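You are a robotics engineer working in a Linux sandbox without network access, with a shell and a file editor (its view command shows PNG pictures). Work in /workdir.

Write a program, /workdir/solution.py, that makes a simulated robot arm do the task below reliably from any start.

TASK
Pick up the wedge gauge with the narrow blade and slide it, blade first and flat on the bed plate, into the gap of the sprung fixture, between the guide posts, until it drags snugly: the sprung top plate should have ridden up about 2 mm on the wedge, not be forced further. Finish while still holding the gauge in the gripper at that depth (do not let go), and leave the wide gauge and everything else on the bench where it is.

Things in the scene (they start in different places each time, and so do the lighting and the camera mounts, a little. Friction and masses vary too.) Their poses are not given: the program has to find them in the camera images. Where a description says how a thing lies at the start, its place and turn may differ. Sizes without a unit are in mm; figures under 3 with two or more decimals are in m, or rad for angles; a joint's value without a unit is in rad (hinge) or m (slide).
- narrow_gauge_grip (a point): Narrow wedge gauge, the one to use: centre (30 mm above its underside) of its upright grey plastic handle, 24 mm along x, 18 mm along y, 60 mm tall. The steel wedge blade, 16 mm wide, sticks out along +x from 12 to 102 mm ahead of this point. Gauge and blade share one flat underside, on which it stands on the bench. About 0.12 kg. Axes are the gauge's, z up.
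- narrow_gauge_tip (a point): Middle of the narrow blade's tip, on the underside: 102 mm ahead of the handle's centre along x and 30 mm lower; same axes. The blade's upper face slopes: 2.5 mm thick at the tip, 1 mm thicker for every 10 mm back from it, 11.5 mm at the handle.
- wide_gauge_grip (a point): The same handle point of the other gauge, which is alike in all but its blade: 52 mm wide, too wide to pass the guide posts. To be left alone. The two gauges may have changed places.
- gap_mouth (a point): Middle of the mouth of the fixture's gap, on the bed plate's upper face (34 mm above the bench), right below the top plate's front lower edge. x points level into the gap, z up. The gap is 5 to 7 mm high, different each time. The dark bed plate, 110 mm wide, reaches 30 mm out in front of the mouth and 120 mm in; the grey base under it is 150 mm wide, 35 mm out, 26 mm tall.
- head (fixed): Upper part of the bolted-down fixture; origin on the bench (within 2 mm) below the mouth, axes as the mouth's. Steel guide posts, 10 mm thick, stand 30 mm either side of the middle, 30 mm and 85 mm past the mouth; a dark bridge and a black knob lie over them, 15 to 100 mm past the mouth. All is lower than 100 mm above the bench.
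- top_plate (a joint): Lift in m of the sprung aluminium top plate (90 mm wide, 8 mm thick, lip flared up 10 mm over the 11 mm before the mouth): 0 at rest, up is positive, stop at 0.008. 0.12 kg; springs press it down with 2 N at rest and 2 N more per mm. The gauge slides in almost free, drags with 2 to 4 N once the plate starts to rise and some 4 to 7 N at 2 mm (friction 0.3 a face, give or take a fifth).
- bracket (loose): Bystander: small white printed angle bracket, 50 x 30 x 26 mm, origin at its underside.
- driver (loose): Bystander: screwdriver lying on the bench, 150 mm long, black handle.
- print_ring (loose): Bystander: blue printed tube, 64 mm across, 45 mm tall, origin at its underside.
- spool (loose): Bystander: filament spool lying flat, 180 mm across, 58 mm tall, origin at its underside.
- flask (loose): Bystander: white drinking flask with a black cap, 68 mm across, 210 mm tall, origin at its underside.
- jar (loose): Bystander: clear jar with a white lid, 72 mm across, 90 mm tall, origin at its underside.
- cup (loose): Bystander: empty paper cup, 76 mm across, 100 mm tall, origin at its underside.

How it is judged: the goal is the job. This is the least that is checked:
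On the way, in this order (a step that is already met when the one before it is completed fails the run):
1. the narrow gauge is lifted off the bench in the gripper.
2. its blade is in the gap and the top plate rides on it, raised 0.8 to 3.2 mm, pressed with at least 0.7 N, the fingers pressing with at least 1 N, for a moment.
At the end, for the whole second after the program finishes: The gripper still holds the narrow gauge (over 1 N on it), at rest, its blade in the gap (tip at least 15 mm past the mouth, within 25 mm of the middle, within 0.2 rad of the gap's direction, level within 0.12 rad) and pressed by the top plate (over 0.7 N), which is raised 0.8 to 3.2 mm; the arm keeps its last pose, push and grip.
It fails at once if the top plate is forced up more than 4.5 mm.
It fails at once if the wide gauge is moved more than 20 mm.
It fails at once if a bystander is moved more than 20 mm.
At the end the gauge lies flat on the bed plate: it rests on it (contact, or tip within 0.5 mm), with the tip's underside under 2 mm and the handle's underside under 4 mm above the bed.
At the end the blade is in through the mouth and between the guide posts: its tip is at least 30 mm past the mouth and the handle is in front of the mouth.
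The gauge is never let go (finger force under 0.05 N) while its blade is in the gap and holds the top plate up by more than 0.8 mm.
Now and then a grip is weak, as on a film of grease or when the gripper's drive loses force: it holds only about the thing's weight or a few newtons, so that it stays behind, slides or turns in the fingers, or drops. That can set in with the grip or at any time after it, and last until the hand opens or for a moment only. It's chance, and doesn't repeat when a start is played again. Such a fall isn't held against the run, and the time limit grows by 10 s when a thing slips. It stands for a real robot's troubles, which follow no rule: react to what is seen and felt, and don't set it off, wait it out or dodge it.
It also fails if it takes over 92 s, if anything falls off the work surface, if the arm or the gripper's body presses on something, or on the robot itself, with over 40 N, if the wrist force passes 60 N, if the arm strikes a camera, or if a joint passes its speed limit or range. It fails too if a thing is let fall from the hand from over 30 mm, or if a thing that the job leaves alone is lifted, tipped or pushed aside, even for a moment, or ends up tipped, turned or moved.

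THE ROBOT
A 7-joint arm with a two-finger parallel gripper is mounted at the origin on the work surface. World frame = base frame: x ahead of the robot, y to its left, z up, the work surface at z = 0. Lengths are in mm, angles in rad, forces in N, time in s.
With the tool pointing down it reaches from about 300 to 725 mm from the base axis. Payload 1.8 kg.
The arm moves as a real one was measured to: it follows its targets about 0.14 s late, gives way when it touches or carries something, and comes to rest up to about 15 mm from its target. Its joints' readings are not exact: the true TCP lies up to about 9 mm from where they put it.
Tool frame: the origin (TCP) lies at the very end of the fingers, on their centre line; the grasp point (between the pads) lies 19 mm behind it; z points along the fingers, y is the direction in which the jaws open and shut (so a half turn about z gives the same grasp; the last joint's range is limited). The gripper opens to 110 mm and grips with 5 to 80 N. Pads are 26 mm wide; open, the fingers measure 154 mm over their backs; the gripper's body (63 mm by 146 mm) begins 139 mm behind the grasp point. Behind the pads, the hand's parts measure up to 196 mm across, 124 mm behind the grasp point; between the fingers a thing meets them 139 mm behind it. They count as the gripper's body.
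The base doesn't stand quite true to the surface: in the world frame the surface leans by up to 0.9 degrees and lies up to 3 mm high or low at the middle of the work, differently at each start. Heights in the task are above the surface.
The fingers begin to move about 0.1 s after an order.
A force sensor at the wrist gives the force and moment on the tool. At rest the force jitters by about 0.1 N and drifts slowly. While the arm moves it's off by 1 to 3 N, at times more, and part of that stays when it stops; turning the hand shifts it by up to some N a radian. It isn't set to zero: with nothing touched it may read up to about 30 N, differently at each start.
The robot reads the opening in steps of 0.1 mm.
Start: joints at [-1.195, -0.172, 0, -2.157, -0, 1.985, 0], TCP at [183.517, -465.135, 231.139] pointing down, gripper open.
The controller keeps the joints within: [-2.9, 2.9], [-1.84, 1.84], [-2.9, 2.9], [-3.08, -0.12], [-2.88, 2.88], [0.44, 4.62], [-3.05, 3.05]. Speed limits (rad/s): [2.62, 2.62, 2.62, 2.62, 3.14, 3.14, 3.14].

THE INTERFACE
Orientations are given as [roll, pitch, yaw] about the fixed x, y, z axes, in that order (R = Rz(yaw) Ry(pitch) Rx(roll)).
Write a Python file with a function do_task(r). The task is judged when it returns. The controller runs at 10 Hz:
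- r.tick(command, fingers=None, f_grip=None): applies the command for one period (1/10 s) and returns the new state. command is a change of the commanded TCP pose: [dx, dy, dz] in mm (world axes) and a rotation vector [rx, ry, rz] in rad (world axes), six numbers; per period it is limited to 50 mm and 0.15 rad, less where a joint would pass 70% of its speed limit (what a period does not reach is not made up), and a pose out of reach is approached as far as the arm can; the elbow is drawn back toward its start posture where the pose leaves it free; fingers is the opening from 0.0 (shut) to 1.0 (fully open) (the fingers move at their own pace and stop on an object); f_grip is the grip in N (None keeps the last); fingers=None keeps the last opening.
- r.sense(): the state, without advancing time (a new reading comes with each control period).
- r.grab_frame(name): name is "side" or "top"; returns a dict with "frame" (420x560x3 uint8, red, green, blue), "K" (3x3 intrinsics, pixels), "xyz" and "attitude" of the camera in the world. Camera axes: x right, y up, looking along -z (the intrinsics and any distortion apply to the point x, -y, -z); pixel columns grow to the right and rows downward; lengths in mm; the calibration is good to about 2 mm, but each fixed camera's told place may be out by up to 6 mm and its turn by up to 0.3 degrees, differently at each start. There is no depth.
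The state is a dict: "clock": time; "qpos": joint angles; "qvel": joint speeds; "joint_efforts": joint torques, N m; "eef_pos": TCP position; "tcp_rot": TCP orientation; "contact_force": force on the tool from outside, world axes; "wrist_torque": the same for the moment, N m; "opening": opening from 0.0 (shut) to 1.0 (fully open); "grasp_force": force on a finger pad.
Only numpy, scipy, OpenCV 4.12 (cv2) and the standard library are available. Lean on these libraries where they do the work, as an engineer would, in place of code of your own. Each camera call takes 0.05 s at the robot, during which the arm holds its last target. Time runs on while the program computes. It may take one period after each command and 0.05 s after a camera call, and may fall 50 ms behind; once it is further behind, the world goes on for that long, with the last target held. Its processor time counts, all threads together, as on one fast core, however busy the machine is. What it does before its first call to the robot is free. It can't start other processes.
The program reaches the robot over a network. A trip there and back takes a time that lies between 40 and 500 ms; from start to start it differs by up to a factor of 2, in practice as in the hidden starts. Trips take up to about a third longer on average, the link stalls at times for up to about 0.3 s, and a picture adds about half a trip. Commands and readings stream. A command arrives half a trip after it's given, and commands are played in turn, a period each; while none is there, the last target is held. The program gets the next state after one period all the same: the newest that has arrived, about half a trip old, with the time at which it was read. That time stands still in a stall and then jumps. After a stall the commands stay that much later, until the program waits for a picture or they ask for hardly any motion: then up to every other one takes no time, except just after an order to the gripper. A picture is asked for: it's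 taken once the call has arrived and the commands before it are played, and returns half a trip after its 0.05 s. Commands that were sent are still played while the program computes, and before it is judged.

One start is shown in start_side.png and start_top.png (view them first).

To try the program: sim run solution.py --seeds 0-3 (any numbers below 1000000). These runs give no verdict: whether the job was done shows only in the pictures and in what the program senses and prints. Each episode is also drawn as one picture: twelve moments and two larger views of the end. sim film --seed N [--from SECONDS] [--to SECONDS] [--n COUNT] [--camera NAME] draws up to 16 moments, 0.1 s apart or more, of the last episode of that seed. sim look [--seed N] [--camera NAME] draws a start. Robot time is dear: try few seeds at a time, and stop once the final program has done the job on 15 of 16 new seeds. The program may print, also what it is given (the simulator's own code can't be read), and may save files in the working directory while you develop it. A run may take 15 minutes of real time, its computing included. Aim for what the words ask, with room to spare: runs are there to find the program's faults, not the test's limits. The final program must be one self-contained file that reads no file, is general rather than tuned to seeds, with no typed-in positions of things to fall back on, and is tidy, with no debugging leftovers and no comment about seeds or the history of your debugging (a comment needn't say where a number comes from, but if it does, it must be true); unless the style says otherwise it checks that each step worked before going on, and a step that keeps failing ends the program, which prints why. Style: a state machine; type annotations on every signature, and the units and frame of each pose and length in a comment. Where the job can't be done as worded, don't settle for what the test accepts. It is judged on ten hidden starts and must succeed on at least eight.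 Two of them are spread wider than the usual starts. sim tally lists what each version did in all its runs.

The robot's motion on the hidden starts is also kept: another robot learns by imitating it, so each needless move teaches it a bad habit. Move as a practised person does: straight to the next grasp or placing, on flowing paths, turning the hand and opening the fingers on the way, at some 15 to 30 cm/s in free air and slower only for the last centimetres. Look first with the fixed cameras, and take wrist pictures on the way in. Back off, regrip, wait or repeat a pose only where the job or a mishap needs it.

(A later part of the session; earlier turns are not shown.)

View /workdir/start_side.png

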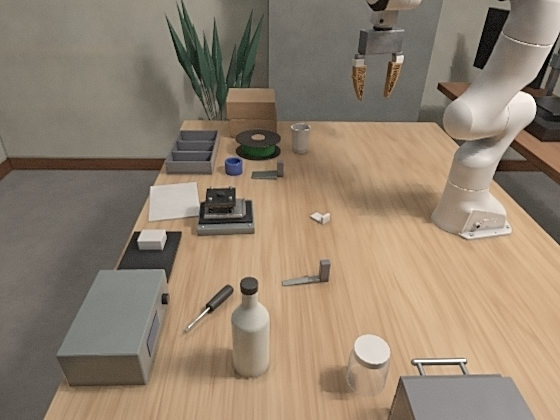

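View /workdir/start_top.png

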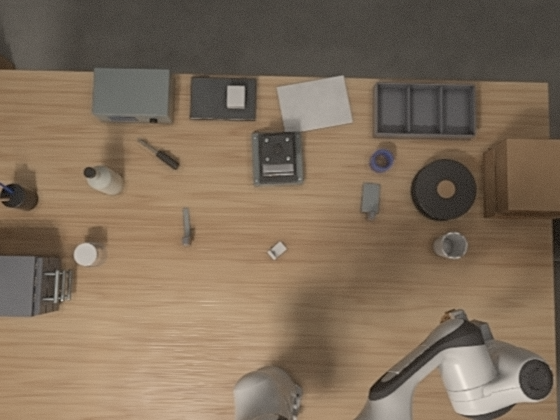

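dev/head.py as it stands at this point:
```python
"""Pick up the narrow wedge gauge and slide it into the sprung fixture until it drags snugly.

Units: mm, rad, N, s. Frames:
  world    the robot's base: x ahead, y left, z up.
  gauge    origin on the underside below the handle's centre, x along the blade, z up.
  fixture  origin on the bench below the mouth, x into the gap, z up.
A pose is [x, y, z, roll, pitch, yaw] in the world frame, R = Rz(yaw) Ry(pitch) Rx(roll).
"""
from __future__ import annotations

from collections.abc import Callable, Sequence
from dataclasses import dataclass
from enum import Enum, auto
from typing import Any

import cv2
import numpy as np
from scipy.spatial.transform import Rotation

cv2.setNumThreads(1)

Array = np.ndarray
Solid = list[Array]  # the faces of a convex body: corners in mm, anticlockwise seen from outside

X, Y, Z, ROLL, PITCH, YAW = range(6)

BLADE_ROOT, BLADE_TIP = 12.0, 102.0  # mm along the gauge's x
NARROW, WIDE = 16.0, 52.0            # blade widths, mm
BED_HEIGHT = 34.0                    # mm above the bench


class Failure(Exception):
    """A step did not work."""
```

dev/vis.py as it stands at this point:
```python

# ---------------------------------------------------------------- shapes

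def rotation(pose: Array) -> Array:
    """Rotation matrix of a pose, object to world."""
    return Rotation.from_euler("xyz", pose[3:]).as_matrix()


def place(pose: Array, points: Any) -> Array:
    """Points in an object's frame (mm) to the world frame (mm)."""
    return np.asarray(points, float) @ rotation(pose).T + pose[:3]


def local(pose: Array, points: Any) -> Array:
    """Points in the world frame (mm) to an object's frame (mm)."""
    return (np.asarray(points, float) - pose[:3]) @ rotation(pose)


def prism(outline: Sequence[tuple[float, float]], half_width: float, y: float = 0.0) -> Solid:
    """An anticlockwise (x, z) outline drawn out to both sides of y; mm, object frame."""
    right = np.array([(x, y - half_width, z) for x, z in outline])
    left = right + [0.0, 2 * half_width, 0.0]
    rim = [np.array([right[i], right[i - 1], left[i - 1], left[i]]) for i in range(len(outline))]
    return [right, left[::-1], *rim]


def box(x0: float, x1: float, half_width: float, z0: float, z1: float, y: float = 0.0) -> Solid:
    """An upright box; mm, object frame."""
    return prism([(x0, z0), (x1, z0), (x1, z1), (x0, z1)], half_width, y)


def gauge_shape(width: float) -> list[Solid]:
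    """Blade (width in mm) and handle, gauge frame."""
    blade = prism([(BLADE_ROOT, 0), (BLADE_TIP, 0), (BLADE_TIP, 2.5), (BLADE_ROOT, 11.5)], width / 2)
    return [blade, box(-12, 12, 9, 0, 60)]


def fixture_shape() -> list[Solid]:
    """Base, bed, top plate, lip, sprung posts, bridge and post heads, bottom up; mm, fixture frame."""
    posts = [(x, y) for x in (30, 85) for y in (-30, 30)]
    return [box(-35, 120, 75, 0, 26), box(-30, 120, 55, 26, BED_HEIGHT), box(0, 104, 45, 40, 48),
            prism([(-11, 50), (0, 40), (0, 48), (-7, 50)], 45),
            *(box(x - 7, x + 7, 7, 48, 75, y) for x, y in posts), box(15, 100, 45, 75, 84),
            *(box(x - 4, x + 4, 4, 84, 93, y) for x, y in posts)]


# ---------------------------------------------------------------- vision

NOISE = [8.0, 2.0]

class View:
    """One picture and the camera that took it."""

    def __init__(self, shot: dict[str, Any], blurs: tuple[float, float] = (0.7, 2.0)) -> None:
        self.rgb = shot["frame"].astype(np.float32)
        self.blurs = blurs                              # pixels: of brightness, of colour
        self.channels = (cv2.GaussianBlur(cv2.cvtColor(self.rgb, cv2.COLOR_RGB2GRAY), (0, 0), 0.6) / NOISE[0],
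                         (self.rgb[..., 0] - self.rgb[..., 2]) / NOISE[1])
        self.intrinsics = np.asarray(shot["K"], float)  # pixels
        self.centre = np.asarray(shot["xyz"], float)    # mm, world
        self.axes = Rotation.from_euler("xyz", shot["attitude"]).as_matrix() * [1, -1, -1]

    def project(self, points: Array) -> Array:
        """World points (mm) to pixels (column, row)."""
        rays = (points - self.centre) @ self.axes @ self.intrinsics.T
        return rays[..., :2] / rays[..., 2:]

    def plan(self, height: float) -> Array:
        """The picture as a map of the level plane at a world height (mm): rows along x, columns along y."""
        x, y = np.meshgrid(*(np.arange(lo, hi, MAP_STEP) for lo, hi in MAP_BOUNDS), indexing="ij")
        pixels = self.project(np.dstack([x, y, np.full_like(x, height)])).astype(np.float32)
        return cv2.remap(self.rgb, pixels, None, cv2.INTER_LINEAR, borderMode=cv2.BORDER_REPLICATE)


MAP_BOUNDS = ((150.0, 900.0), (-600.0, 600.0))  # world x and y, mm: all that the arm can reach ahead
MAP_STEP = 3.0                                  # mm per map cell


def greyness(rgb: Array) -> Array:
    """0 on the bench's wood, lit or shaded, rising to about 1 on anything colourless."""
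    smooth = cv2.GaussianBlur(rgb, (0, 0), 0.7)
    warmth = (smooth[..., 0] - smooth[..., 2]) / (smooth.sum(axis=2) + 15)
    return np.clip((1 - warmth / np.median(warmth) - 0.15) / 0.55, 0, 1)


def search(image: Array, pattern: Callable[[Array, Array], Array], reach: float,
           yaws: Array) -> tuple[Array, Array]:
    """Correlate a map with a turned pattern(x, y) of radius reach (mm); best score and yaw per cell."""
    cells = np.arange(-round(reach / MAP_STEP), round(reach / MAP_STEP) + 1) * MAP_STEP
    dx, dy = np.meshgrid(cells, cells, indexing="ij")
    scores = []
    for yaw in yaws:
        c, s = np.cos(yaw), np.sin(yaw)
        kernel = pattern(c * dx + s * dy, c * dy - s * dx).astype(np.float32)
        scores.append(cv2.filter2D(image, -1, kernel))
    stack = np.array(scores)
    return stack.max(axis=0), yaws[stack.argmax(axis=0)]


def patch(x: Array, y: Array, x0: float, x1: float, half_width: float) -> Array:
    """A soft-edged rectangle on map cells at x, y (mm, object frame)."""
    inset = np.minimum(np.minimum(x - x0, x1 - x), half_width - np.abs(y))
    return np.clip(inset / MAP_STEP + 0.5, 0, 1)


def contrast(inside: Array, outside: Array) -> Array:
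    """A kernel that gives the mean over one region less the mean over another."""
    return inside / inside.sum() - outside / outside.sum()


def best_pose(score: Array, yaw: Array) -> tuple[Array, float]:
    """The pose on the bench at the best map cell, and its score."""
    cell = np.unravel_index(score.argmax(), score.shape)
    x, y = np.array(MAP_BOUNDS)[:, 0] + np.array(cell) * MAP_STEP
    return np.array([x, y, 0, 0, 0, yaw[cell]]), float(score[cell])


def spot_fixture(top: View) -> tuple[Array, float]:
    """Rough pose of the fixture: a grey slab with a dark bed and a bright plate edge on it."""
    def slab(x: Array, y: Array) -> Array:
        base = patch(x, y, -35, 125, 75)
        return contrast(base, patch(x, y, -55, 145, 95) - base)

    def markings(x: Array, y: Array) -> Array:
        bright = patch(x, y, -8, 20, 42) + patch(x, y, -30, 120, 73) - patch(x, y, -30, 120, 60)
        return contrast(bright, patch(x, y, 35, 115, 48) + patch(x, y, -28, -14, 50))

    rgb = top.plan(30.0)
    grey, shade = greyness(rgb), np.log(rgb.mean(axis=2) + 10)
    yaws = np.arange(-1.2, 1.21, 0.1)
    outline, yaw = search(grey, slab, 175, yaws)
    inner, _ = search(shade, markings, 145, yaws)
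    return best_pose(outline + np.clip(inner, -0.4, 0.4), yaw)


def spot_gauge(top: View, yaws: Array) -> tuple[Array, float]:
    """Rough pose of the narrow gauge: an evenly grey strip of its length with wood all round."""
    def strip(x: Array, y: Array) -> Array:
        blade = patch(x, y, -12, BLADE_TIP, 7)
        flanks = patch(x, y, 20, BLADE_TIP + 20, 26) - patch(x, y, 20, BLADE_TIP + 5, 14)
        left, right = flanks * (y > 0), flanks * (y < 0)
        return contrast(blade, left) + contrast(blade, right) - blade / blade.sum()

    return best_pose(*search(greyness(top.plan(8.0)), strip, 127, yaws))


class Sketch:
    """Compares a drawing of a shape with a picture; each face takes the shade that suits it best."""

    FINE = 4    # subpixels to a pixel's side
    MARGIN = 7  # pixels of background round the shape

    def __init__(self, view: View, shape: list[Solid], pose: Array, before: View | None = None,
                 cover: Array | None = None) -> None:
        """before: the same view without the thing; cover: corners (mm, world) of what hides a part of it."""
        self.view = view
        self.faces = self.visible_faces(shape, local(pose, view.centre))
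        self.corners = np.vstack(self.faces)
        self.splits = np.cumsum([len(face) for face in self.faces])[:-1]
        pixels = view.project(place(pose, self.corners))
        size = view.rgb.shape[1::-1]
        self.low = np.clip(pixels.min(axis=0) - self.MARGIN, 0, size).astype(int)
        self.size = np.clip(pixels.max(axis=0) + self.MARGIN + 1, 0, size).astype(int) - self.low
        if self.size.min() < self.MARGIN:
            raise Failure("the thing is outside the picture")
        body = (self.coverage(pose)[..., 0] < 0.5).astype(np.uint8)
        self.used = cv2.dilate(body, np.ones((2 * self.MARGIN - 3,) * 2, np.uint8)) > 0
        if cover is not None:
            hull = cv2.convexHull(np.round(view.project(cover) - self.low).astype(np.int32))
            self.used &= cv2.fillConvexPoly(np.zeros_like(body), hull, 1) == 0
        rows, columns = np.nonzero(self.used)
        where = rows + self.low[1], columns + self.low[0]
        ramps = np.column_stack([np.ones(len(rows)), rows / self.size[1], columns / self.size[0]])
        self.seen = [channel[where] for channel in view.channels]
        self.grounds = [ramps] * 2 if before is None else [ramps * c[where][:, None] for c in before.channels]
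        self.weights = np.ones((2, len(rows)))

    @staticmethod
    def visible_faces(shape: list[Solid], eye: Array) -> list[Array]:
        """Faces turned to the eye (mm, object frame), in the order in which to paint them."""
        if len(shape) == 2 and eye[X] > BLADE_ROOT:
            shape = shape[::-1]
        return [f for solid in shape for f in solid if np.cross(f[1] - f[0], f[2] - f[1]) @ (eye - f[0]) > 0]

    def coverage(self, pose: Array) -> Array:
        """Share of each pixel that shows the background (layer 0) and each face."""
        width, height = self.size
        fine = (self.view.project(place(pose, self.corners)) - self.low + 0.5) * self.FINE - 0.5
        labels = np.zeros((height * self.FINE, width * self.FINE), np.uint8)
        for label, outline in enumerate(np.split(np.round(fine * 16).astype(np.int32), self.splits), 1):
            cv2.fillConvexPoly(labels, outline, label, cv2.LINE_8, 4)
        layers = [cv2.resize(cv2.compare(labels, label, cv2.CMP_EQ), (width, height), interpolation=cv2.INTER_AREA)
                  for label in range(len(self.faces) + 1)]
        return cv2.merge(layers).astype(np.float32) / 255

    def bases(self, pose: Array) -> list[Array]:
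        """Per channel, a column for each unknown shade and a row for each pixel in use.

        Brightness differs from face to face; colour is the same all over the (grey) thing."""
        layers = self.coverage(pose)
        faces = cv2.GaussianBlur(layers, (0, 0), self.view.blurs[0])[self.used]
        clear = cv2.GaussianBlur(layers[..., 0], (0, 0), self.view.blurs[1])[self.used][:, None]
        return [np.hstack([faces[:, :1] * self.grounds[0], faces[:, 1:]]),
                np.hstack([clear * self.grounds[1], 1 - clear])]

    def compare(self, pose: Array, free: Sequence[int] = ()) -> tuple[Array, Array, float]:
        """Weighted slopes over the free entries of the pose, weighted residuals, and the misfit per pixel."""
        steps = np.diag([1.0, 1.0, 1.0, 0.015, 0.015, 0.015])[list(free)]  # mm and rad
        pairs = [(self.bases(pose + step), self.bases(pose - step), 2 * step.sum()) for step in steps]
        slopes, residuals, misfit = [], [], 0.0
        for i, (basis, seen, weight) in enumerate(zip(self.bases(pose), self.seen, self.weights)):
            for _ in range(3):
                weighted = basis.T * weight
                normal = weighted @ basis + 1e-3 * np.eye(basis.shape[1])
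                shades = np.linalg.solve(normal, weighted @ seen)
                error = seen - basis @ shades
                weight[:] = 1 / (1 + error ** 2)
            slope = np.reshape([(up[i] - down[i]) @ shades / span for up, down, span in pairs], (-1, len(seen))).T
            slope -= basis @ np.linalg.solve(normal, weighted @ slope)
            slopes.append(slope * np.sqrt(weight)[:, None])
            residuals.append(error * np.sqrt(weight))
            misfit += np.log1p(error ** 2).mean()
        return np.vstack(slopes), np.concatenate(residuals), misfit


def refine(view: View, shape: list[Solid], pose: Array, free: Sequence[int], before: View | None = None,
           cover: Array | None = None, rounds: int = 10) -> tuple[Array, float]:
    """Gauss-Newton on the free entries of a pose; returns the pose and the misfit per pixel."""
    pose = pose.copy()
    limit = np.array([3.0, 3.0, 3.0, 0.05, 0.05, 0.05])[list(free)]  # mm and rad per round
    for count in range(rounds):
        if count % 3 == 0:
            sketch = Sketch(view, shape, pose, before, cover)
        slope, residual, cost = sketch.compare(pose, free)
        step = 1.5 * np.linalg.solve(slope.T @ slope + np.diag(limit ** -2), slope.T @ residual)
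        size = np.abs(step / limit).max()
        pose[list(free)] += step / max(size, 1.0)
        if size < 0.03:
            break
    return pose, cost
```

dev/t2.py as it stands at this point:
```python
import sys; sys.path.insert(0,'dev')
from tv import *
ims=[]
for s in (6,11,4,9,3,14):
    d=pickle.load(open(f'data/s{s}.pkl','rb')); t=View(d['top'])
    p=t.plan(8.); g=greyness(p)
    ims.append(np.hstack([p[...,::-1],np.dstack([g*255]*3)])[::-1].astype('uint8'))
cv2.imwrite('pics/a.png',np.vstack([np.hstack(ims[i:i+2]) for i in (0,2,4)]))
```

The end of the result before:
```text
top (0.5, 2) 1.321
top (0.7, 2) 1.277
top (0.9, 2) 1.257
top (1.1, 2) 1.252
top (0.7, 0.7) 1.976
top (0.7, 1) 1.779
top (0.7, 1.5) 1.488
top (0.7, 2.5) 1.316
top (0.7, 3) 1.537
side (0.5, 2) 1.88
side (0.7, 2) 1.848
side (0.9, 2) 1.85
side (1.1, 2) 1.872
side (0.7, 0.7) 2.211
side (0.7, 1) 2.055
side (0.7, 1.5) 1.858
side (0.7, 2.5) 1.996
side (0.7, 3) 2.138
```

```bash
cd /workdir; cat > solution.py <<'E'
"""Pick up the narrow wedge gauge and slide it into the sprung fixture until it drags snugly.

Units: mm, rad, N, s. Frames:
  world    the robot's base: x ahead, y left, z up.
  hand     origin at the TCP, the tool frame turned half round its x, so z is up and the jaws shut along y.
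  gauge    origin on the underside below the handle's centre, x along the blade, z up.
  fixture  origin on the bench below the mouth, x into the gap, z up.
A pose is [x, y, z, roll, pitch, yaw], R = Rz(yaw) Ry(pitch) Rx(roll), in the world unless a comment
says otherwise. Depth is how far the blade's tip is past the mouth. Positive pitch is tip down.
"""
from __future__ import annotations

from collections.abc import Callable, Sequence
from enum import Enum, auto
from typing import Any

import cv2
import numpy as np
from scipy.interpolate import BSpline
from scipy.spatial.transform import Rotation

cv2.setNumThreads(1)

Array = np.ndarray
Solid = list[Array]  # the faces of a convex body: corners in mm, anticlockwise seen from outside

X, Y, Z, ROLL, PITCH, YAW = range(6)

BLADE_ROOT, BLADE_TIP = 12.0, 102.0  # mm along the gauge's x
BLADE_SLOPE = 0.1                    # mm thicker per mm
BED_HEIGHT = 34.0                    # mm above the bench
FRICTION = 0.3                       # of one face of the blade
PLATE_LOAD, PLATE_RATE = 3.2, 2.0    # N of springs and weight at rest; N more per mm of lift
ONSET_RANGE = (25.0, 45.0)           # mm: depths at which the blade can fill the gap
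SNUG_LIFT = 2.0                      # mm

PERIOD = 0.1          # s
FULL_OPENING = 110.0  # mm
GRIP_FORCE = 70.0     # N
GRIP_HEIGHT = 22.0    # mm of the TCP above the gauge's underside
PAD_CENTRE = 19.0     # mm above the TCP
HOVER_DEPTH = -45.0   # mm: clear of the fixture's base
BED_PRESS = 1.5       # N with which the blade is kept on the bed

MAP_BOUNDS = ((150.0, 900.0), (-600.0, 600.0))  # world x and y, mm: what the arm reaches ahead of it
MAP_STEP = 3.0                                  # mm per map cell
SHADE_BLUR, COLOUR_BLUR = 0.9, 2.0              # pixels: the cameras smear colour more than brightness


class Failure(Exception):
    """The job cannot go on."""


# ---------------------------------------------------------------- poses and shapes

def pose_of(x: float = 0.0, y: float = 0.0, z: float = 0.0, roll: float = 0.0, pitch: float = 0.0,
            yaw: float = 0.0) -> Array:
    """A pose from its entries (mm, rad)."""
    return np.array([x, y, z, roll, pitch, yaw], float)


def turn(pose: Array) -> Rotation:
    """The orientation of a pose."""
    return Rotation.from_euler("xyz", pose[3:])


def place(pose: Array, points: Any) -> Array:
    """Points (mm) from a pose's own frame to its parent frame."""
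    return turn(pose).apply(points) + pose[:3]


def local(pose: Array, points: Any) -> Array:
    """Points (mm) from a pose's parent frame to its own frame."""
    return turn(pose).inv().apply(np.asarray(points) - pose[:3])


def compose(frame: Array, pose: Array) -> Array:
    """A pose given in a frame, expressed in that frame's parent."""
    return np.r_[place(frame, pose[:3]), (turn(frame) * turn(pose)).as_euler("xyz")]


def relative(frame: Array, pose: Array) -> Array:
    """A pose given in a frame's parent, expressed in that frame."""
    return np.r_[local(frame, pose[:3]), (turn(frame).inv() * turn(pose)).as_euler("xyz")]


def tip_of(gauge: Array) -> Array:
    """The underside of the blade's tip (mm), in the frame in which the gauge's pose is given."""
    return place(gauge, [BLADE_TIP, 0.0, 0.0])


def prism(outline: Sequence[tuple[float, float]], half_width: float, y: float = 0.0) -> Solid:
    """An anticlockwise (x, z) outline drawn out to both sides of y; mm, object frame."""
    right = np.array([(x, y - half_width, z) for x, z in outline], float)
    left = right + [0.0, 2 * half_width, 0.0]
    rim = [np.array([right[i], right[i - 1], left[i - 1], left[i]]) for i in range(len(outline))]
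    return [right, left[::-1], *rim]


def box(x0: float, x1: float, half_width: float, z0: float, z1: float, y: float = 0.0) -> Solid:
    """An upright box; mm, object frame."""
    return prism([(x0, z0), (x1, z0), (x1, z1), (x0, z1)], half_width, y)


# Gauge frame, mm: blade and handle.
GAUGE = [prism([(BLADE_ROOT, 0), (BLADE_TIP, 0), (BLADE_TIP, 2.5), (BLADE_ROOT, 11.5)], 8), box(-12, 12, 9, 0, 60)]
# Fixture frame, mm, bottom up: base, bed, top plate, lip, sprung posts, bridge, post heads.
POSTS = [(x, y) for x in (30, 85) for y in (-30, 30)]
FIXTURE = [box(-35, 120, 75, 0, 26), box(-30, 120, 55, 26, BED_HEIGHT), box(0, 104, 45, 40, 48),
           prism([(-11, 50), (0, 40), (0, 48), (-7, 50)], 45), *(box(x - 7, x + 7, 7, 48, 75, y) for x, y in POSTS),
           box(15, 100, 45, 75, 84), *(box(x - 4, x + 4, 4, 84, 93, y) for x, y in POSTS)]
# Corners (mm) round what hides a held gauge: the fingers (hand frame), the plate and bridge (fixture frame).
FINGERS = np.vstack([*box(-18, 18, 14, 0, 20)[:2], *box(-22, 22, 40, 35, 120)[:2]])
HEAD = np.vstack(box(-14, 104, 45, BED_HEIGHT + 4, 90)[:2])


# ---------------------------------------------------------------- vision

class View:
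    """One picture and the camera that took it."""

    def __init__(self, shot: dict[str, Any]) -> None:
        self.rgb = shot["frame"].astype(np.float32)
        self.shade = cv2.GaussianBlur(cv2.cvtColor(self.rgb, cv2.COLOR_RGB2GRAY), (0, 0), 0.6)
        self.warmth = self.rgb[..., 0] - self.rgb[..., 2]  # high on wood, near nothing on grey things
        self.intrinsics = np.asarray(shot["K"], float)     # pixels
        self.centre = np.asarray(shot["xyz"], float)       # mm, world
        self.axes = Rotation.from_euler("xyz", shot["attitude"]).as_matrix() * [1, -1, -1]

    def project(self, points: Array) -> Array:
        """World points (mm) to pixels (column, row)."""
        rays = (points - self.centre) @ self.axes @ self.intrinsics.T
        return rays[..., :2] / rays[..., 2:]

    def sample(self, image: Array, points: Array) -> Array:
        """An image of this view, read at a grid of world points (mm)."""
        pixels = self.project(points).astype(np.float32)
        return cv2.remap(image, pixels, None, cv2.INTER_LINEAR, borderMode=cv2.BORDER_REPLICATE)

    def plan(self, height: float) -> Array:
        """The picture as a map of the level plane at a world height (mm): rows along x, columns along y."""
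        x, y = np.meshgrid(*(np.arange(lo, hi, MAP_STEP) for lo, hi in MAP_BOUNDS), indexing="ij")
        return self.sample(self.rgb, np.dstack([x, y, np.full_like(x, height)]))

    def silhouette(self, bodies: Sequence[Array]) -> Array:
        """Mask of the pixels that convex bodies cover, each given by its corners (mm, world)."""
        mask = np.zeros(self.shade.shape, np.uint8)
        for corners in bodies:
            cv2.fillConvexPoly(mask, cv2.convexHull(np.round(self.project(corners)).astype(np.int32)), 1)
        return mask


class Sketch:
    """Compares a drawing of a shape with a picture; each face takes the shade that suits it best."""

    FINE = 4                          # subpixels to a pixel's side
    MARGIN = 7                        # pixels of background round the shape
    SHADE_NOISE, WARMTH_NOISE = 8, 3  # grey levels

    def __init__(self, view: View, shape: list[Solid], pose: Array, before: View | None = None,
                 hidden: Array | None = None) -> None:
        """before: the same view without the thing; hidden: mask of the pixels to leave out."""
        self.view = view
        self.faces = self.visible_faces(shape, local(pose, view.centre))
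        self.corners = np.vstack(self.faces)
        self.splits = np.cumsum([len(face) for face in self.faces])[:-1]
        pixels = view.project(place(pose, self.corners))
        size = view.shade.shape[::-1]
        self.low = np.clip(pixels.min(axis=0) - self.MARGIN, 0, size).astype(int)
        self.size = np.clip(pixels.max(axis=0) + self.MARGIN + 1, 0, size).astype(int) - self.low
        if self.size.min() < self.MARGIN:
            raise Failure("what is sought lies outside the picture")
        window = np.s_[self.low[1]:self.low[1] + self.size[1], self.low[0]:self.low[0] + self.size[0]]
        body = (self.coverage(pose)[..., 0] < 0.5).astype(np.uint8)
        self.used = cv2.dilate(body, np.ones((2 * self.MARGIN - 3,) * 2, np.uint8)) > 0
        if hidden is not None:
            self.used &= hidden[window] == 0
        rows, columns = np.nonzero(self.used)
        ramps = np.column_stack([np.ones(len(rows)), rows / self.size[1], columns / self.size[0]])
        self.seen = view.shade[window][self.used] / self.SHADE_NOISE, view.warmth[window][self.used] / self.WARMTH_NOISE
        self.grounds = [ramps, ramps] if before is None else [
            ramps * image[window][self.used][:, None] for image in (before.shade, before.warmth)]
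        self.weights = np.ones((2, len(rows)))

    @staticmethod
    def visible_faces(shape: list[Solid], eye: Array) -> list[Array]:
        """Faces turned to the eye (mm, object frame), in the order in which to paint them."""
        solids = shape[::-1] if shape is GAUGE and eye[X] > BLADE_ROOT else shape
        return [f for solid in solids for f in solid if np.cross(f[1] - f[0], f[2] - f[1]) @ (eye - f[0]) > 0]

    def coverage(self, pose: Array) -> Array:
        """Share of each pixel that shows the background (layer 0) and each face."""
        width, height = self.size
        fine = (self.view.project(place(pose, self.corners)) - self.low + 0.5) * self.FINE - 0.5
        labels = np.zeros((height * self.FINE, width * self.FINE), np.uint8)
        for label, outline in enumerate(np.split(np.round(fine * 16).astype(np.int32), self.splits), 1):
            cv2.fillConvexPoly(labels, outline, label, cv2.LINE_8, 4)
        layers = [cv2.resize(cv2.compare(labels, label, cv2.CMP_EQ), (width, height), interpolation=cv2.INTER_AREA)
                  for label in range(len(self.faces) + 1)]
        return cv2.merge(layers).astype(np.float32) / 255

    def bases(self, pose: Array) -> list[Array]:
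        """For shade and for warmth: a column for each unknown level, a row for each pixel in use."""
        layers = self.coverage(pose)
        faces = cv2.GaussianBlur(layers, (0, 0), SHADE_BLUR)[self.used]
        clear = cv2.GaussianBlur(layers[..., 0], (0, 0), COLOUR_BLUR)[self.used][:, None]
        return [np.hstack([faces[:, :1] * self.grounds[0], faces[:, 1:]]),
                np.hstack([clear * self.grounds[1], 1 - clear])]

    def compare(self, pose: Array, free: list[int]) -> tuple[Array, Array, float]:
        """Weighted slopes over the free entries of the pose, weighted residuals, and the misfit per pixel."""
        steps = np.diag(pose_of(1.0, 1.0, 1.0, 0.015, 0.015, 0.015))[free]  # mm, rad
        pairs = [(self.bases(pose + step), self.bases(pose - step), 2 * step.sum()) for step in steps]
        slopes, residuals, misfit = [], [], 0.0
        for i, (basis, seen, weight) in enumerate(zip(self.bases(pose), self.seen, self.weights)):
            for _ in range(3):
                weighted = basis.T * weight
                normal = weighted @ basis + 1e-3 * np.eye(basis.shape[1])
                levels = np.linalg.solve(normal, weighted @ seen)
                error = seen - basis @ levels
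                weight[:] = 1 / (1 + error ** 2)
            slope = np.column_stack([(up[i] - down[i]) @ levels / span for up, down, span in pairs])
            slope -= basis @ np.linalg.solve(normal, weighted @ slope)
            slopes.append(slope * np.sqrt(weight)[:, None])
            residuals.append(error * np.sqrt(weight))
            misfit += float(np.log1p(error ** 2).mean())
        return np.vstack(slopes), np.concatenate(residuals), misfit


def refine(view: View, shape: list[Solid], pose: Array, free: list[int], before: View | None = None,
           hidden: Array | None = None, rounds: int = 9) -> tuple[Array, float]:
    """Fit the free entries of a pose to a picture; returns the pose and the misfit per pixel."""
    pose = pose.copy()
    limit = pose_of(3.0, 3.0, 3.0, 0.05, 0.05, 0.05)[free]  # mm and rad per round
    for count in range(rounds):
        if count % 3 == 0:
            sketch = Sketch(view, shape, pose, before, hidden)
        slope, residual, misfit = sketch.compare(pose, free)
        step = 1.5 * np.linalg.solve(slope.T @ slope + np.diag(limit ** -2), slope.T @ residual)
        size = np.abs(step / limit).max()
        pose[free] += step / max(size, 1.0)
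        if size < 0.05:
            break
    return pose, misfit


def greyness(rgb: Array) -> Array:
    """0 on the bench's wood, lit or shaded, rising to 1 on anything colourless."""
    smooth = cv2.GaussianBlur(rgb, (0, 0), 0.7)
    warmth = (smooth[..., 0] - smooth[..., 2]) / (smooth.sum(axis=2) + 15)
    return np.clip((1 - warmth / np.median(warmth) - 0.15) / 0.55, 0, 1)


def patch(x: Array, y: Array, x0: float, x1: float, half_width: float) -> Array:
    """A soft-edged rectangle on the map cells at x, y (mm, object frame)."""
    inset = np.minimum(np.minimum(x - x0, x1 - x), half_width - np.abs(y))
    return np.clip(inset / MAP_STEP + 0.5, 0, 1)


def contrast(inside: Array, outside: Array) -> Array:
    """A kernel that gives the mean over one region less the mean over another."""
    return inside / inside.sum() - outside / outside.sum()


def correlate(plan: Array, pattern: Callable[[Array, Array], Array], reach: float, yaws: Array) -> Array:
    """Scores per yaw and map cell for a pattern(x, y) that reaches so far (mm) from its origin."""
    cells = np.arange(-round(reach / MAP_STEP), round(reach / MAP_STEP) + 1) * MAP_STEP
    dx, dy = np.meshgrid(cells, cells, indexing="ij")
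    kernels = (pattern(c * dx + s * dy, c * dy - s * dx) for c, s in zip(np.cos(yaws), np.sin(yaws)))
    return np.array([cv2.filter2D(plan, -1, kernel.astype(np.float32)) for kernel in kernels])


def best_pose(scores: Array, yaws: Array) -> tuple[Array, float]:
    """The pose on the bench that scores best, and its score."""
    yaw, *cell = np.unravel_index(scores.argmax(), scores.shape)
    x, y = np.array(MAP_BOUNDS)[:, 0] + np.array(cell) * MAP_STEP
    return pose_of(x, y, yaw=yaws[yaw]), float(scores.max())


def find_fixture(top: View) -> Array | None:
    """The fixture's pose: a grey slab with a dark bed and a bright plate edge on it."""
    def slab(x: Array, y: Array) -> Array:
        base = patch(x, y, -35, 120, 75)
        return contrast(base, patch(x, y, -55, 140, 95) - base)

    def markings(x: Array, y: Array) -> Array:
        bright = patch(x, y, -8, 20, 42) + patch(x, y, -30, 120, 73) - patch(x, y, -30, 120, 60)
        return contrast(bright, patch(x, y, 35, 115, 48) + patch(x, y, -28, -14, 50))

    rgb = top.plan(30.0)
    yaws = np.arange(-1.0, 1.01, 0.125)
    marked = correlate(np.log(rgb.mean(axis=2) + 10), markings, 142, yaws)
    pose, score = best_pose(correlate(greyness(rgb), slab, 170, yaws) + np.clip(marked, -0.4, 0.4), yaws)
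    return refine(top, FIXTURE, pose, [X, Y, YAW])[0] if score > 0.7 else None


def find_gauge(top: View, yaws: Array) -> Array | None:
    """The narrow gauge's pose: a grey strip of its length, not black, with wood on both sides of the blade."""
    def strip(x: Array, y: Array) -> Array:
        body = patch(x, y, -12, BLADE_TIP, 7)
        flanks = patch(x, y, 20, BLADE_TIP + 20, 26) - patch(x, y, 20, BLADE_TIP + 5, 14)
        return contrast(body, flanks * (y > 0)) + contrast(body, flanks * (y < 0)) - body / body.sum()

    rgb = top.plan(8.0)
    shade = rgb.mean(axis=2)
    black = np.clip((0.45 - shade / cv2.blur(shade, (41, 41))) / 0.1, 0, 1) * (greyness(rgb) < 2)
    pose, score = best_pose(correlate(greyness(rgb) * (1 - 0 * black), strip, 127, yaws), yaws)
    return refine(top, GAUGE, pose, [X, Y, YAW])[0] if score > 0.35 else None


def sight_gauge(side: View, before: View, guess: Array, hidden: Array, pitches: Array) -> tuple[Array, float]:
    """Find a gauge near a guess, turned in the pads by one of the pitches (rad); pose and how clearly it shows."""
    dimming = cv2.GaussianBlur(side.shade, (0, 0), COLOUR_BLUR) / (cv2.GaussianBlur(before.shade, (0, 0), COLOUR_BLUR) + 1)
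    greyed = np.clip((before.warmth * np.minimum(dimming, 1) - side.warmth) / np.median(before.warmth[::4, ::4]), 0, 1)
    greyed *= 1 - hidden
    pivot = pose_of(z=GRIP_HEIGHT + PAD_CENTRE)
    reach = 9  # pixels
    options = []
    for pitch in pitches:
        pose = compose(compose(guess, pivot + pose_of(pitch=pitch)), -pivot)
        mask = side.silhouette([place(pose, np.vstack(solid)) for solid in GAUGE])
        left, upper, width, height = cv2.boundingRect(mask)
        template = mask[upper:upper + height, left:left + width].astype(np.float32)
        area = cv2.getRectSubPix(greyed, (width + 2 * reach, height + 2 * reach),
                                 (left + (width - 1) / 2, upper + (height - 1) / 2))
        _, score, _, shift = cv2.minMaxLoc(cv2.matchTemplate(area, template, cv2.TM_CCORR))
        scale = (pose[:3] - side.centre) @ side.axes[:, 2] / side.intrinsics[0, 0]  # mm per pixel
        pose[:3] += side.axes[:, :2] @ (np.array(shift) - reach) * scale
        options.append((score / max((mask > hidden).sum(), 1), score, pose))
    clarity, _, pose = max(options, key=lambda option: option[1])
    free = [X, Z, PITCH] if len(pitches) > 1 else [X, Z]
    return refine(side, GAUGE, pose, free, before, hidden, rounds=12)[0], clarity


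def plate_lift(side: View, before: View, fixture: Array) -> float:
    """How far (mm) the top plate's near edge has risen between two pictures."""
    flank = 45.0 * np.sign(local(fixture, side.centre)[Y])  # mm, fixture frame
    x, z = np.meshgrid(np.arange(4.0, 100.0, 1.0), np.arange(35.0, 53.0, 0.5))
    edge = place(fixture, np.column_stack([x.ravel(), np.full(x.size, flank), z.ravel()])).reshape(*x.shape, 3)
    resting = before.sample(np.log(before.shade + 20), edge).mean(axis=1)
    image = np.log(side.shade + 20)
    lifts = np.arange(-1.0, 6.0, 0.1)
    likeness = [np.corrcoef(resting, side.sample(image, edge + [0, 0, lift]).mean(axis=1))[0, 1] for lift in lifts]
    return float(lifts[np.argmax(likeness)])


# ---------------------------------------------------------------- the arm

class Arm:
    """The hand's commanded and measured pose, and smooth moves."""

    FLIP = Rotation.from_euler("x", np.pi)  # between the tool frame and the hand frame
    SPEED, ACCELERATION = 280.0, 550.0      # mm/s, mm/s^2

    def __init__(self, robot: Any) -> None:
        self.robot = robot
        self.state = robot.sense()
        self.goals = [self.pose]  # every commanded hand pose, a period apart
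        self.lag = 6.0            # periods from a command to the reading that shows it done

    @property
    def pose(self) -> Array:
        """The hand's measured pose."""
        tool = Rotation.from_euler("xyz", self.state["tcp_rot"])
        return np.r_[self.state["eef_pos"], (tool * self.FLIP).as_euler("xyz")]

    @property
    def goal(self) -> Array:
        """The hand's commanded pose."""
        return self.goals[-1].copy()

    @property
    def pending(self) -> Array:
        """The change of pose that has been commanded but does not show in the readings yet."""
        return self.goals[-1] - self.goals[max(len(self.goals) - 1 - round(self.lag), 0)]

    @property
    def force(self) -> Array:
        """Force on the tool (N, world), not zeroed."""
        return np.array(self.state["contact_force"])

    @property
    def opening(self) -> float:
        """Gap between the pads, mm."""
        return float(self.state["opening"]) * FULL_OPENING

    def send(self, goal: Array, opening: float | None = None, grip: float | None = None) -> None:
        """Command a hand pose for one period; opening in mm, grip in N."""
        last = self.goals[-1]
        command = np.r_[goal[:3] - last[:3], (turn(goal) * turn(last).inv()).as_rotvec()]
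        self.state = self.robot.tick(command, None if opening is None else opening / FULL_OPENING, grip)
        self.goals.append(goal.copy())
        recent = np.array(self.goals[:-16:-1])[:, :3]
        behind = int(np.linalg.norm(recent - self.state["eef_pos"], axis=1).argmin())
        if behind + 1 < len(recent) and np.linalg.norm(recent[behind] - recent[behind + 1]) > 12:
            self.lag += 0.2 * (behind - self.lag)

    def picture(self, camera: str) -> View:
        """Take a picture once the commands so far are played."""
        view = View(self.robot.grab_frame(camera))
        self.state = self.robot.sense()
        self.goals += [self.goal] * round(self.lag)
        return view

    def route(self, guides: Sequence[Array], last_stretch: float = 15.0) -> Array:
        """Hand poses, a period apart, on a spline that guide poses shape; slow over the last stretch (mm)."""
        points = np.array([self.goal, *guides])
        degree = min(3, len(points) - 1)
        knots = np.r_[[0.0] * degree, np.linspace(0, 1, len(points) - degree + 1), [1.0] * degree]
        curve = BSpline(knots, points, degree)(np.linspace(0, 1, 400))
        steps = np.linalg.norm(np.diff(curve, axis=0) * pose_of(1, 1, 1, 250, 250, 250), axis=1) + 1e-6  # mm
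        done = np.cumsum(steps) - steps / 2
        left = steps.sum() - done
        braking = np.maximum(left - last_stretch, 0) + np.minimum(left, last_stretch) * 0.25
        speed = np.minimum(np.sqrt(2 * self.ACCELERATION * np.minimum(done, braking)), self.SPEED)
        times = np.r_[0, np.cumsum(steps / speed)]
        ticks = np.linspace(0, times[-1], int(times[-1] / PERIOD) + 2)[1:]
        return np.column_stack([np.interp(ticks, times, column) for column in curve.T])


# ---------------------------------------------------------------- the job

class Step(Enum):
    SURVEY = auto()
    REACH = auto()
    GRIP = auto()
    CARRY = auto()
    INSPECT = auto()
    LAND = auto()
    SLIDE = auto()
    VERIFY = auto()
    DONE = auto()


class Job:
    """The state machine: each step's method does it, checks it and returns the next step."""

    def __init__(self, robot: Any) -> None:
        self.arm = Arm(robot)
        self.home = self.arm.pose

    def run(self) -> None:
        step = Step.SURVEY
        while step is not Step.DONE:
            self.arm.robot.tag = step.name
            step = getattr(self, step.name.lower())()

    @property
    def inserted(self) -> Array:
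        """The held gauge's pose in the fixture frame, by the arm's readings."""
        return relative(self.fixture, compose(self.arm.pose, self.held))

    def hand_for(self, gauge: Array) -> Array:
        """The hand pose that gives the held gauge a pose."""
        return compose(gauge, relative(self.held, pose_of()))

    def survey(self) -> Step:
        top, self.empty = self.arm.picture("top"), self.arm.picture("side")
        fixture, gauge = find_fixture(top), find_gauge(top, np.arange(-1.3, 1.31, 0.1))
        self.fixture_seen = refine(self.empty, FIXTURE, fixture, [X, Y, YAW], rounds=12)[0]
        shift = pose_of(*(self.fixture_seen - fixture)[:2])
        self.fixture, self.gauge = fixture + shift / 2, gauge + shift / 2
        print(fixture.round(2), shift.round(1), gauge.round(2))
        return Step.REACH

    def reach(self) -> Step:
        grasp = compose(self.gauge, pose_of(z=GRIP_HEIGHT))
        above = grasp + pose_of(z=125)
        near = above + (self.arm.goal - above) * min(90 / np.linalg.norm((self.arm.goal - above)[:2]), 0.5)
        near[3:] = grasp[3:]
        for goal in self.arm.route([near, above, grasp + pose_of(z=60), grasp]):
            self.arm.send(goal, 64.0)
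        return Step.GRIP

    def grip(self) -> Step:
        self.arm.send(self.arm.goal)
        for _ in range(25):
            self.arm.send(self.arm.goal, 0.0, GRIP_FORCE)
            if self.arm.state["grasp_force"] > 0.8 * GRIP_FORCE:
                break
        self.held = relative(self.arm.pose, self.gauge)
        print('held', self.held.round(3), self.arm.opening, self.arm.lag)
        self.held[[Y, ROLL, YAW]] = 0
        return Step.CARRY

    def carry(self) -> Step:
        hover = compose(self.fixture, pose_of(HOVER_DEPTH - BLADE_TIP, 0, BED_HEIGHT + 17))
        start = relative(self.fixture, self.gauge)
        lifted = self.gauge + pose_of(z=65)
        clear = pose_of(min(start[X], HOVER_DEPTH - BLADE_TIP) - 10, start[Y] * 0.55, 68, yaw=start[YAW] * 0.4)
        lined_up = pose_of(HOVER_DEPTH - BLADE_TIP - 15, 0, 62)
        guides = [self.gauge + pose_of(z=35), lifted, compose(self.fixture, clear), compose(self.fixture, lined_up), hover]
        for goal in self.arm.route([self.hand_for(guide) for guide in guides]):
            self.arm.send(goal)
        self.arm.send(self.arm.goal)
        return Step.INSPECT

    def sight(self, pitches: Array) -> tuple[View, Array, float]:
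        side = self.arm.picture("side")
        hand = compose(self.fixture_seen, relative(self.fixture, self.arm.pose))
        hidden = side.silhouette([place(hand, FINGERS), place(self.fixture_seen, HEAD)])
        self.arm.robot.note(hand=hand, held=self.held.copy(), fs=self.fixture_seen)
        pose, clarity = sight_gauge(side, self.empty, compose(hand, self.held), hidden, pitches)
        return side, relative(self.fixture_seen, pose), clarity

    def inspect(self) -> Step:
        self.resting, seen, clarity = self.sight(np.arange(-0.3, 1.21, 0.1))
        expected = self.inserted
        middle = [50.0, 0.0, 0.0]
        error = place(seen, middle) - place(expected, middle)
        self.ray = place(seen, middle) - local(self.fixture_seen, self.resting.centre)
        weight = np.array([5.0, 5.0, 3.0]) ** -2
        error -= self.ray * (self.ray * weight @ error) / (self.ray * weight @ self.ray)
        print('inspect', error.round(1), 'pitch', round(seen[PITCH] - expected[PITCH], 3), 'clarity', round(clarity, 2), self.arm.opening)
        self.fixture = compose(self.fixture, pose_of(*-error))
        return Step.LAND

    def steer(self, forward: float, up: float) -> None:
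        """One period along the gap (mm) and up (mm), easing the blade onto the middle line and level."""
        pending = self.arm.pending
        pending[:3] = turn(self.fixture).inv().apply(pending[:3])
        error = self.inserted + pending - pose_of(pitch=0.006)
        change = np.clip(-0.18 * error, -pose_of(0, 2, 0, 0.01, 0.01, 0.02), pose_of(0, 2, 0, 0.01, 0.01, 0.02))
        change[:3] = turn(self.fixture).apply([forward, change[Y], up])
        self.arm.send(self.arm.goal + change)

    def felt(self) -> Array:
        """Force of the fixture on the gauge (N, fixture frame)."""
        return turn(self.fixture).inv().apply(self.arm.force - self.tare)

    def land(self) -> Step:
        forces = []
        for _ in range(90):
            forces.append(self.arm.force)
            tip = tip_of(self.inserted) - [0, 0, BED_HEIGHT]
            coming = tip + turn(self.fixture).inv().apply(self.arm.pending[:3])
            if len(forces) <= 5 or tip[X] < -33:
                self.tare = np.median(forces[-8:], axis=0)
            if len(forces) > 5 and min(f[Z] for f in forces[-2:]) - self.tare[Z] > 0.7:
                break
            forward = float(np.clip(0.25 * (-10 - coming[X]), 0, 3.5))
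            down = 0.25 * (coming[Z] - 6)
            self.steer(forward, -float(np.clip(down, 0.7 if coming[X] > -24 else -1.5, 2.0)))
        else:
            raise Failure("the blade did not meet the bed")
        height = tip[Z] + self.felt()[Z] * 0.7
        print('land', tip.round(1), self.felt().round(1), round(height, 1))
        self.fixture = compose(self.fixture, pose_of(*self.ray / self.ray[Z] * height))
        return Step.SLIDE

    def slide(self) -> Step:
        depths, drags = [], []
        target = 70.0
        onset = None
        for _ in range(120):
            force = self.felt()
            depths.append(tip_of(self.inserted)[X])
            drags.append(-force[X] - FRICTION * force[Z])
            pending = turn(self.fixture).inv().apply(self.arm.pending[:3])
            onset = find_onset(np.array(depths), np.array(drags))
            target = (ONSET_RANGE[1] if onset is None else onset) + SNUG_LIFT / BLADE_SLOPE
            left = target - depths[-1] - 0.8 * pending[X]
            if left < 0.4:
                break
            press = force[Z] - 0.8 * pending[Z]
            speed = 2.2 if depths[-1] + pending[X] < 20 else 1.5
            self.steer(min(speed, 0.3 + 0.3 * left), float(np.clip(0.25 * (press - BED_PRESS), -0.7, 1.2)))
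        self.onset = onset
        return Step.VERIFY

    def verify(self) -> Step:
        self.arm.send(self.arm.goal)
        side, seen, clarity = self.sight(np.zeros(1))
        print('verify onset', self.onset, 'depth', tip_of(self.inserted).round(1), 'seen', tip_of(seen).round(1), 'clarity', round(clarity, 2),
              'lift', round(plate_lift(side, self.resting, self.fixture_seen), 1), self.felt().round(1), self.inserted.round(3))
        for _ in range(4):
            self.arm.send(self.arm.goal)
        return Step.DONE


def find_onset(depths: Array, drags: Array) -> float | None:
    """The depth (mm) at which the plate began to rise, from drags (N) at depths (mm); None if it has not."""
    if len(drags) < 8 or np.median(drags[-3:]) < 1.5:
        return None
    onsets = np.arange(10.0, 60.0, 0.5)[:, None]
    past = depths - onsets
    load = PLATE_LOAD * np.clip(past / 3 + 1, 0, 1) + PLATE_RATE * BLADE_SLOPE * np.maximum(past, 0)
    nominal = 2 * FRICTION + BLADE_SLOPE
    gain = np.clip((load @ drags) / ((load ** 2).sum(axis=1) + 1e-6), 0.8 * nominal, 1.2 * nominal)
    return float(onsets[np.abs(drags - gain[:, None] * load).sum(axis=1).argmin(), 0])


def do_task(r: Any) -> None:
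    """Do the job with the robot r."""
    try:
        Job(r).run()
    except Failure as failure:
        print(f"Stopped: {failure}")
E
cat > dev/wrap.py <<'E'

import pickle as _pk, time as _tm
class _Rec:
    def __init__(s,r): s.r=r; s.log=[]; s.pics=[]; s.notes=[]; s.tag=''; s.job=None
    def sense(s): return s.r.sense()
    def note(s,**k): s.notes.append((len(s.pics)-1,k))
    def tick(s,c,f=None,g=None):
        st=s.r.tick(c,f,g); j=s.job
        s.log.append(dict(tag=s.tag,s=st,goal=j.arm.goals[-1].copy(),lag=j.arm.lag,**{k:np.copy(getattr(j,k,np.zeros(6))) for k in('fixture','held','tare')})); return st
    def grab_frame(s,n):
        p=s.r.grab_frame(n); s.pics.append(p); return p
def do_task(r):
    q=_Rec(r); j=q.job=Job(q)
    try: j.run()
    except Failure as e: print('Stopped:',e)
    finally:
        name='%d_%d'%tuple(q.pics[0]['xyz'][:2]*10); print('log',name)
        _pk.dump(dict(log=q.log,pics=q.pics,notes=q.notes),open('/workdir/data/run_%s.pkl'%name,'wb'))
E
cat > dev/go.sh <<'E'
cd /workdir; cat solution.py dev/wrap.py $2 > dev/rec.py; sim run dev/rec.py --seeds $1 | grep -v 'drawn, pic\|printed:'
E
cat > dev/t7.py <<'E'
import sys,pickle,time; sys.path.insert(0,'.')
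from solution import *
import solution
np.set_printoptions(precision=3,suppress=True,linewidth=200)
for s in range(16):
    d=pickle.load(open(f'data/s{s}.pkl','rb')); t,w=View(d['top']),View(d['side'])
    t0=time.process_time()
    f=find_fixture(t);g=find_gauge(t,np.arange(-1.3,1.31,.1))
    fw,c=refine(w,FIXTURE,f,[X,Y,YAW],rounds=12);t1=time.process_time()
    gw,c2=refine(w,GAUGE,g+pose_of(*(fw-f)[:2]),[X,Y,YAW],rounds=12)
    i=[0,1,5];print(s,f[i],(fw-f)[i],g[i],(gw-g)[i],round(c,2),round(c2,2),round(t1-t0,2))
E
OPENBLAS_NUM_THREADS=1 python dev/t7.py
```

```text
0 [ 608.266 -113.892   -0.345] [-6.334  3.267  0.006] [ 405.561 -333.859    0.081] [-4.483  6.815  0.032] 2.02 1.3 0.88
1 [539.252  -8.451   0.316] [  4.68  -10.729  -0.005] [ 387.741 -210.387    0.392] [  1.979 -12.483   0.011] 2.09 1.04 1.02
2 [580.061  77.389  -0.286] [-1.249  7.097  0.002] [445.49  347.798   0.425] [-1.103  3.87  -0.035] 1.91 1.22 1.19
3 [ 582.502 -138.016    0.055] [-1.067 -1.24  -0.011] [ 374.568 -206.242   -0.074] [-0.416  9.324 -0.055] 2.52 0.7 0.79
4 [643.205   1.033  -0.303] [6.647 4.448 0.012] [505.116 189.489   0.362] [ 6.512  3.523 -0.014] 1.8 1.02 0.97
5 [628.651 -12.641  -0.155] [0.702 1.649 0.002] [446.943 205.533  -0.253] [ 0.04  -1.135 -0.009] 2.08 0.95 0.73
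6 [498.649  13.8    -0.088] [ 0.24   0.389 -0.006] [ 429.552 -248.457   -0.353] [-3.225 -0.394  0.042] 2.02 0.66 0.54
7 [518.359  41.257  -0.187] [ 1.977 -0.22  -0.012] [390.985 300.541  -0.036] [ 0.767 -1.902 -0.016] 1.82 1.15 0.79
8 [607.829 100.848   0.206] [-2.916 -4.49  -0.009] [ 446.866 -349.331   -0.351] [ 0.319 -8.341 -0.087] 1.53 2.58 0.76
9 [649.449 -37.005   0.195] [-2.396 16.636  0.012] [ 478.829 -354.094   -0.259] [-0.606 20.78  -0.044] 2.26 2.16 0.94
10 [594.126  33.977  -0.251] [0.542 7.147 0.001] [ 447.156 -254.514    0.218] [-0.536  8.563  0.025] 1.53 0.88 0.87
11 [572.803  45.236  -0.328] [14.499  0.175 -0.006] [ 348.642 -354.227   -0.061] [14.313 -1.626 -0.032] 1.5 1.12 1.05
12 [614.154 183.177  -0.228] [ 1.473 -6.583  0.011] [ 496.61  -251.463   -0.314] [  1.41  -11.543   0.003] 2.71 1.43 1.21
13 [628.746  42.102  -0.165] [-8.199 -5.666  0.011] [471.829 357.664   0.052] [-8.524 -7.576 -0.006] 1.64 1.62 0.9
14 [636.22  -18.62    0.253] [ 6.056 -4.69  -0.001] [ 493.357 -236.704    0.588] [ 7.836 -6.512 -0.001] 2.31 1.0 1.01
15 [607.579 150.445  -0.32 ] [-3.275  0.813  0.005] [347.533 340.919   0.384] [-0.6   -0.316 -0.001] 2.48 1.53 0.98
```

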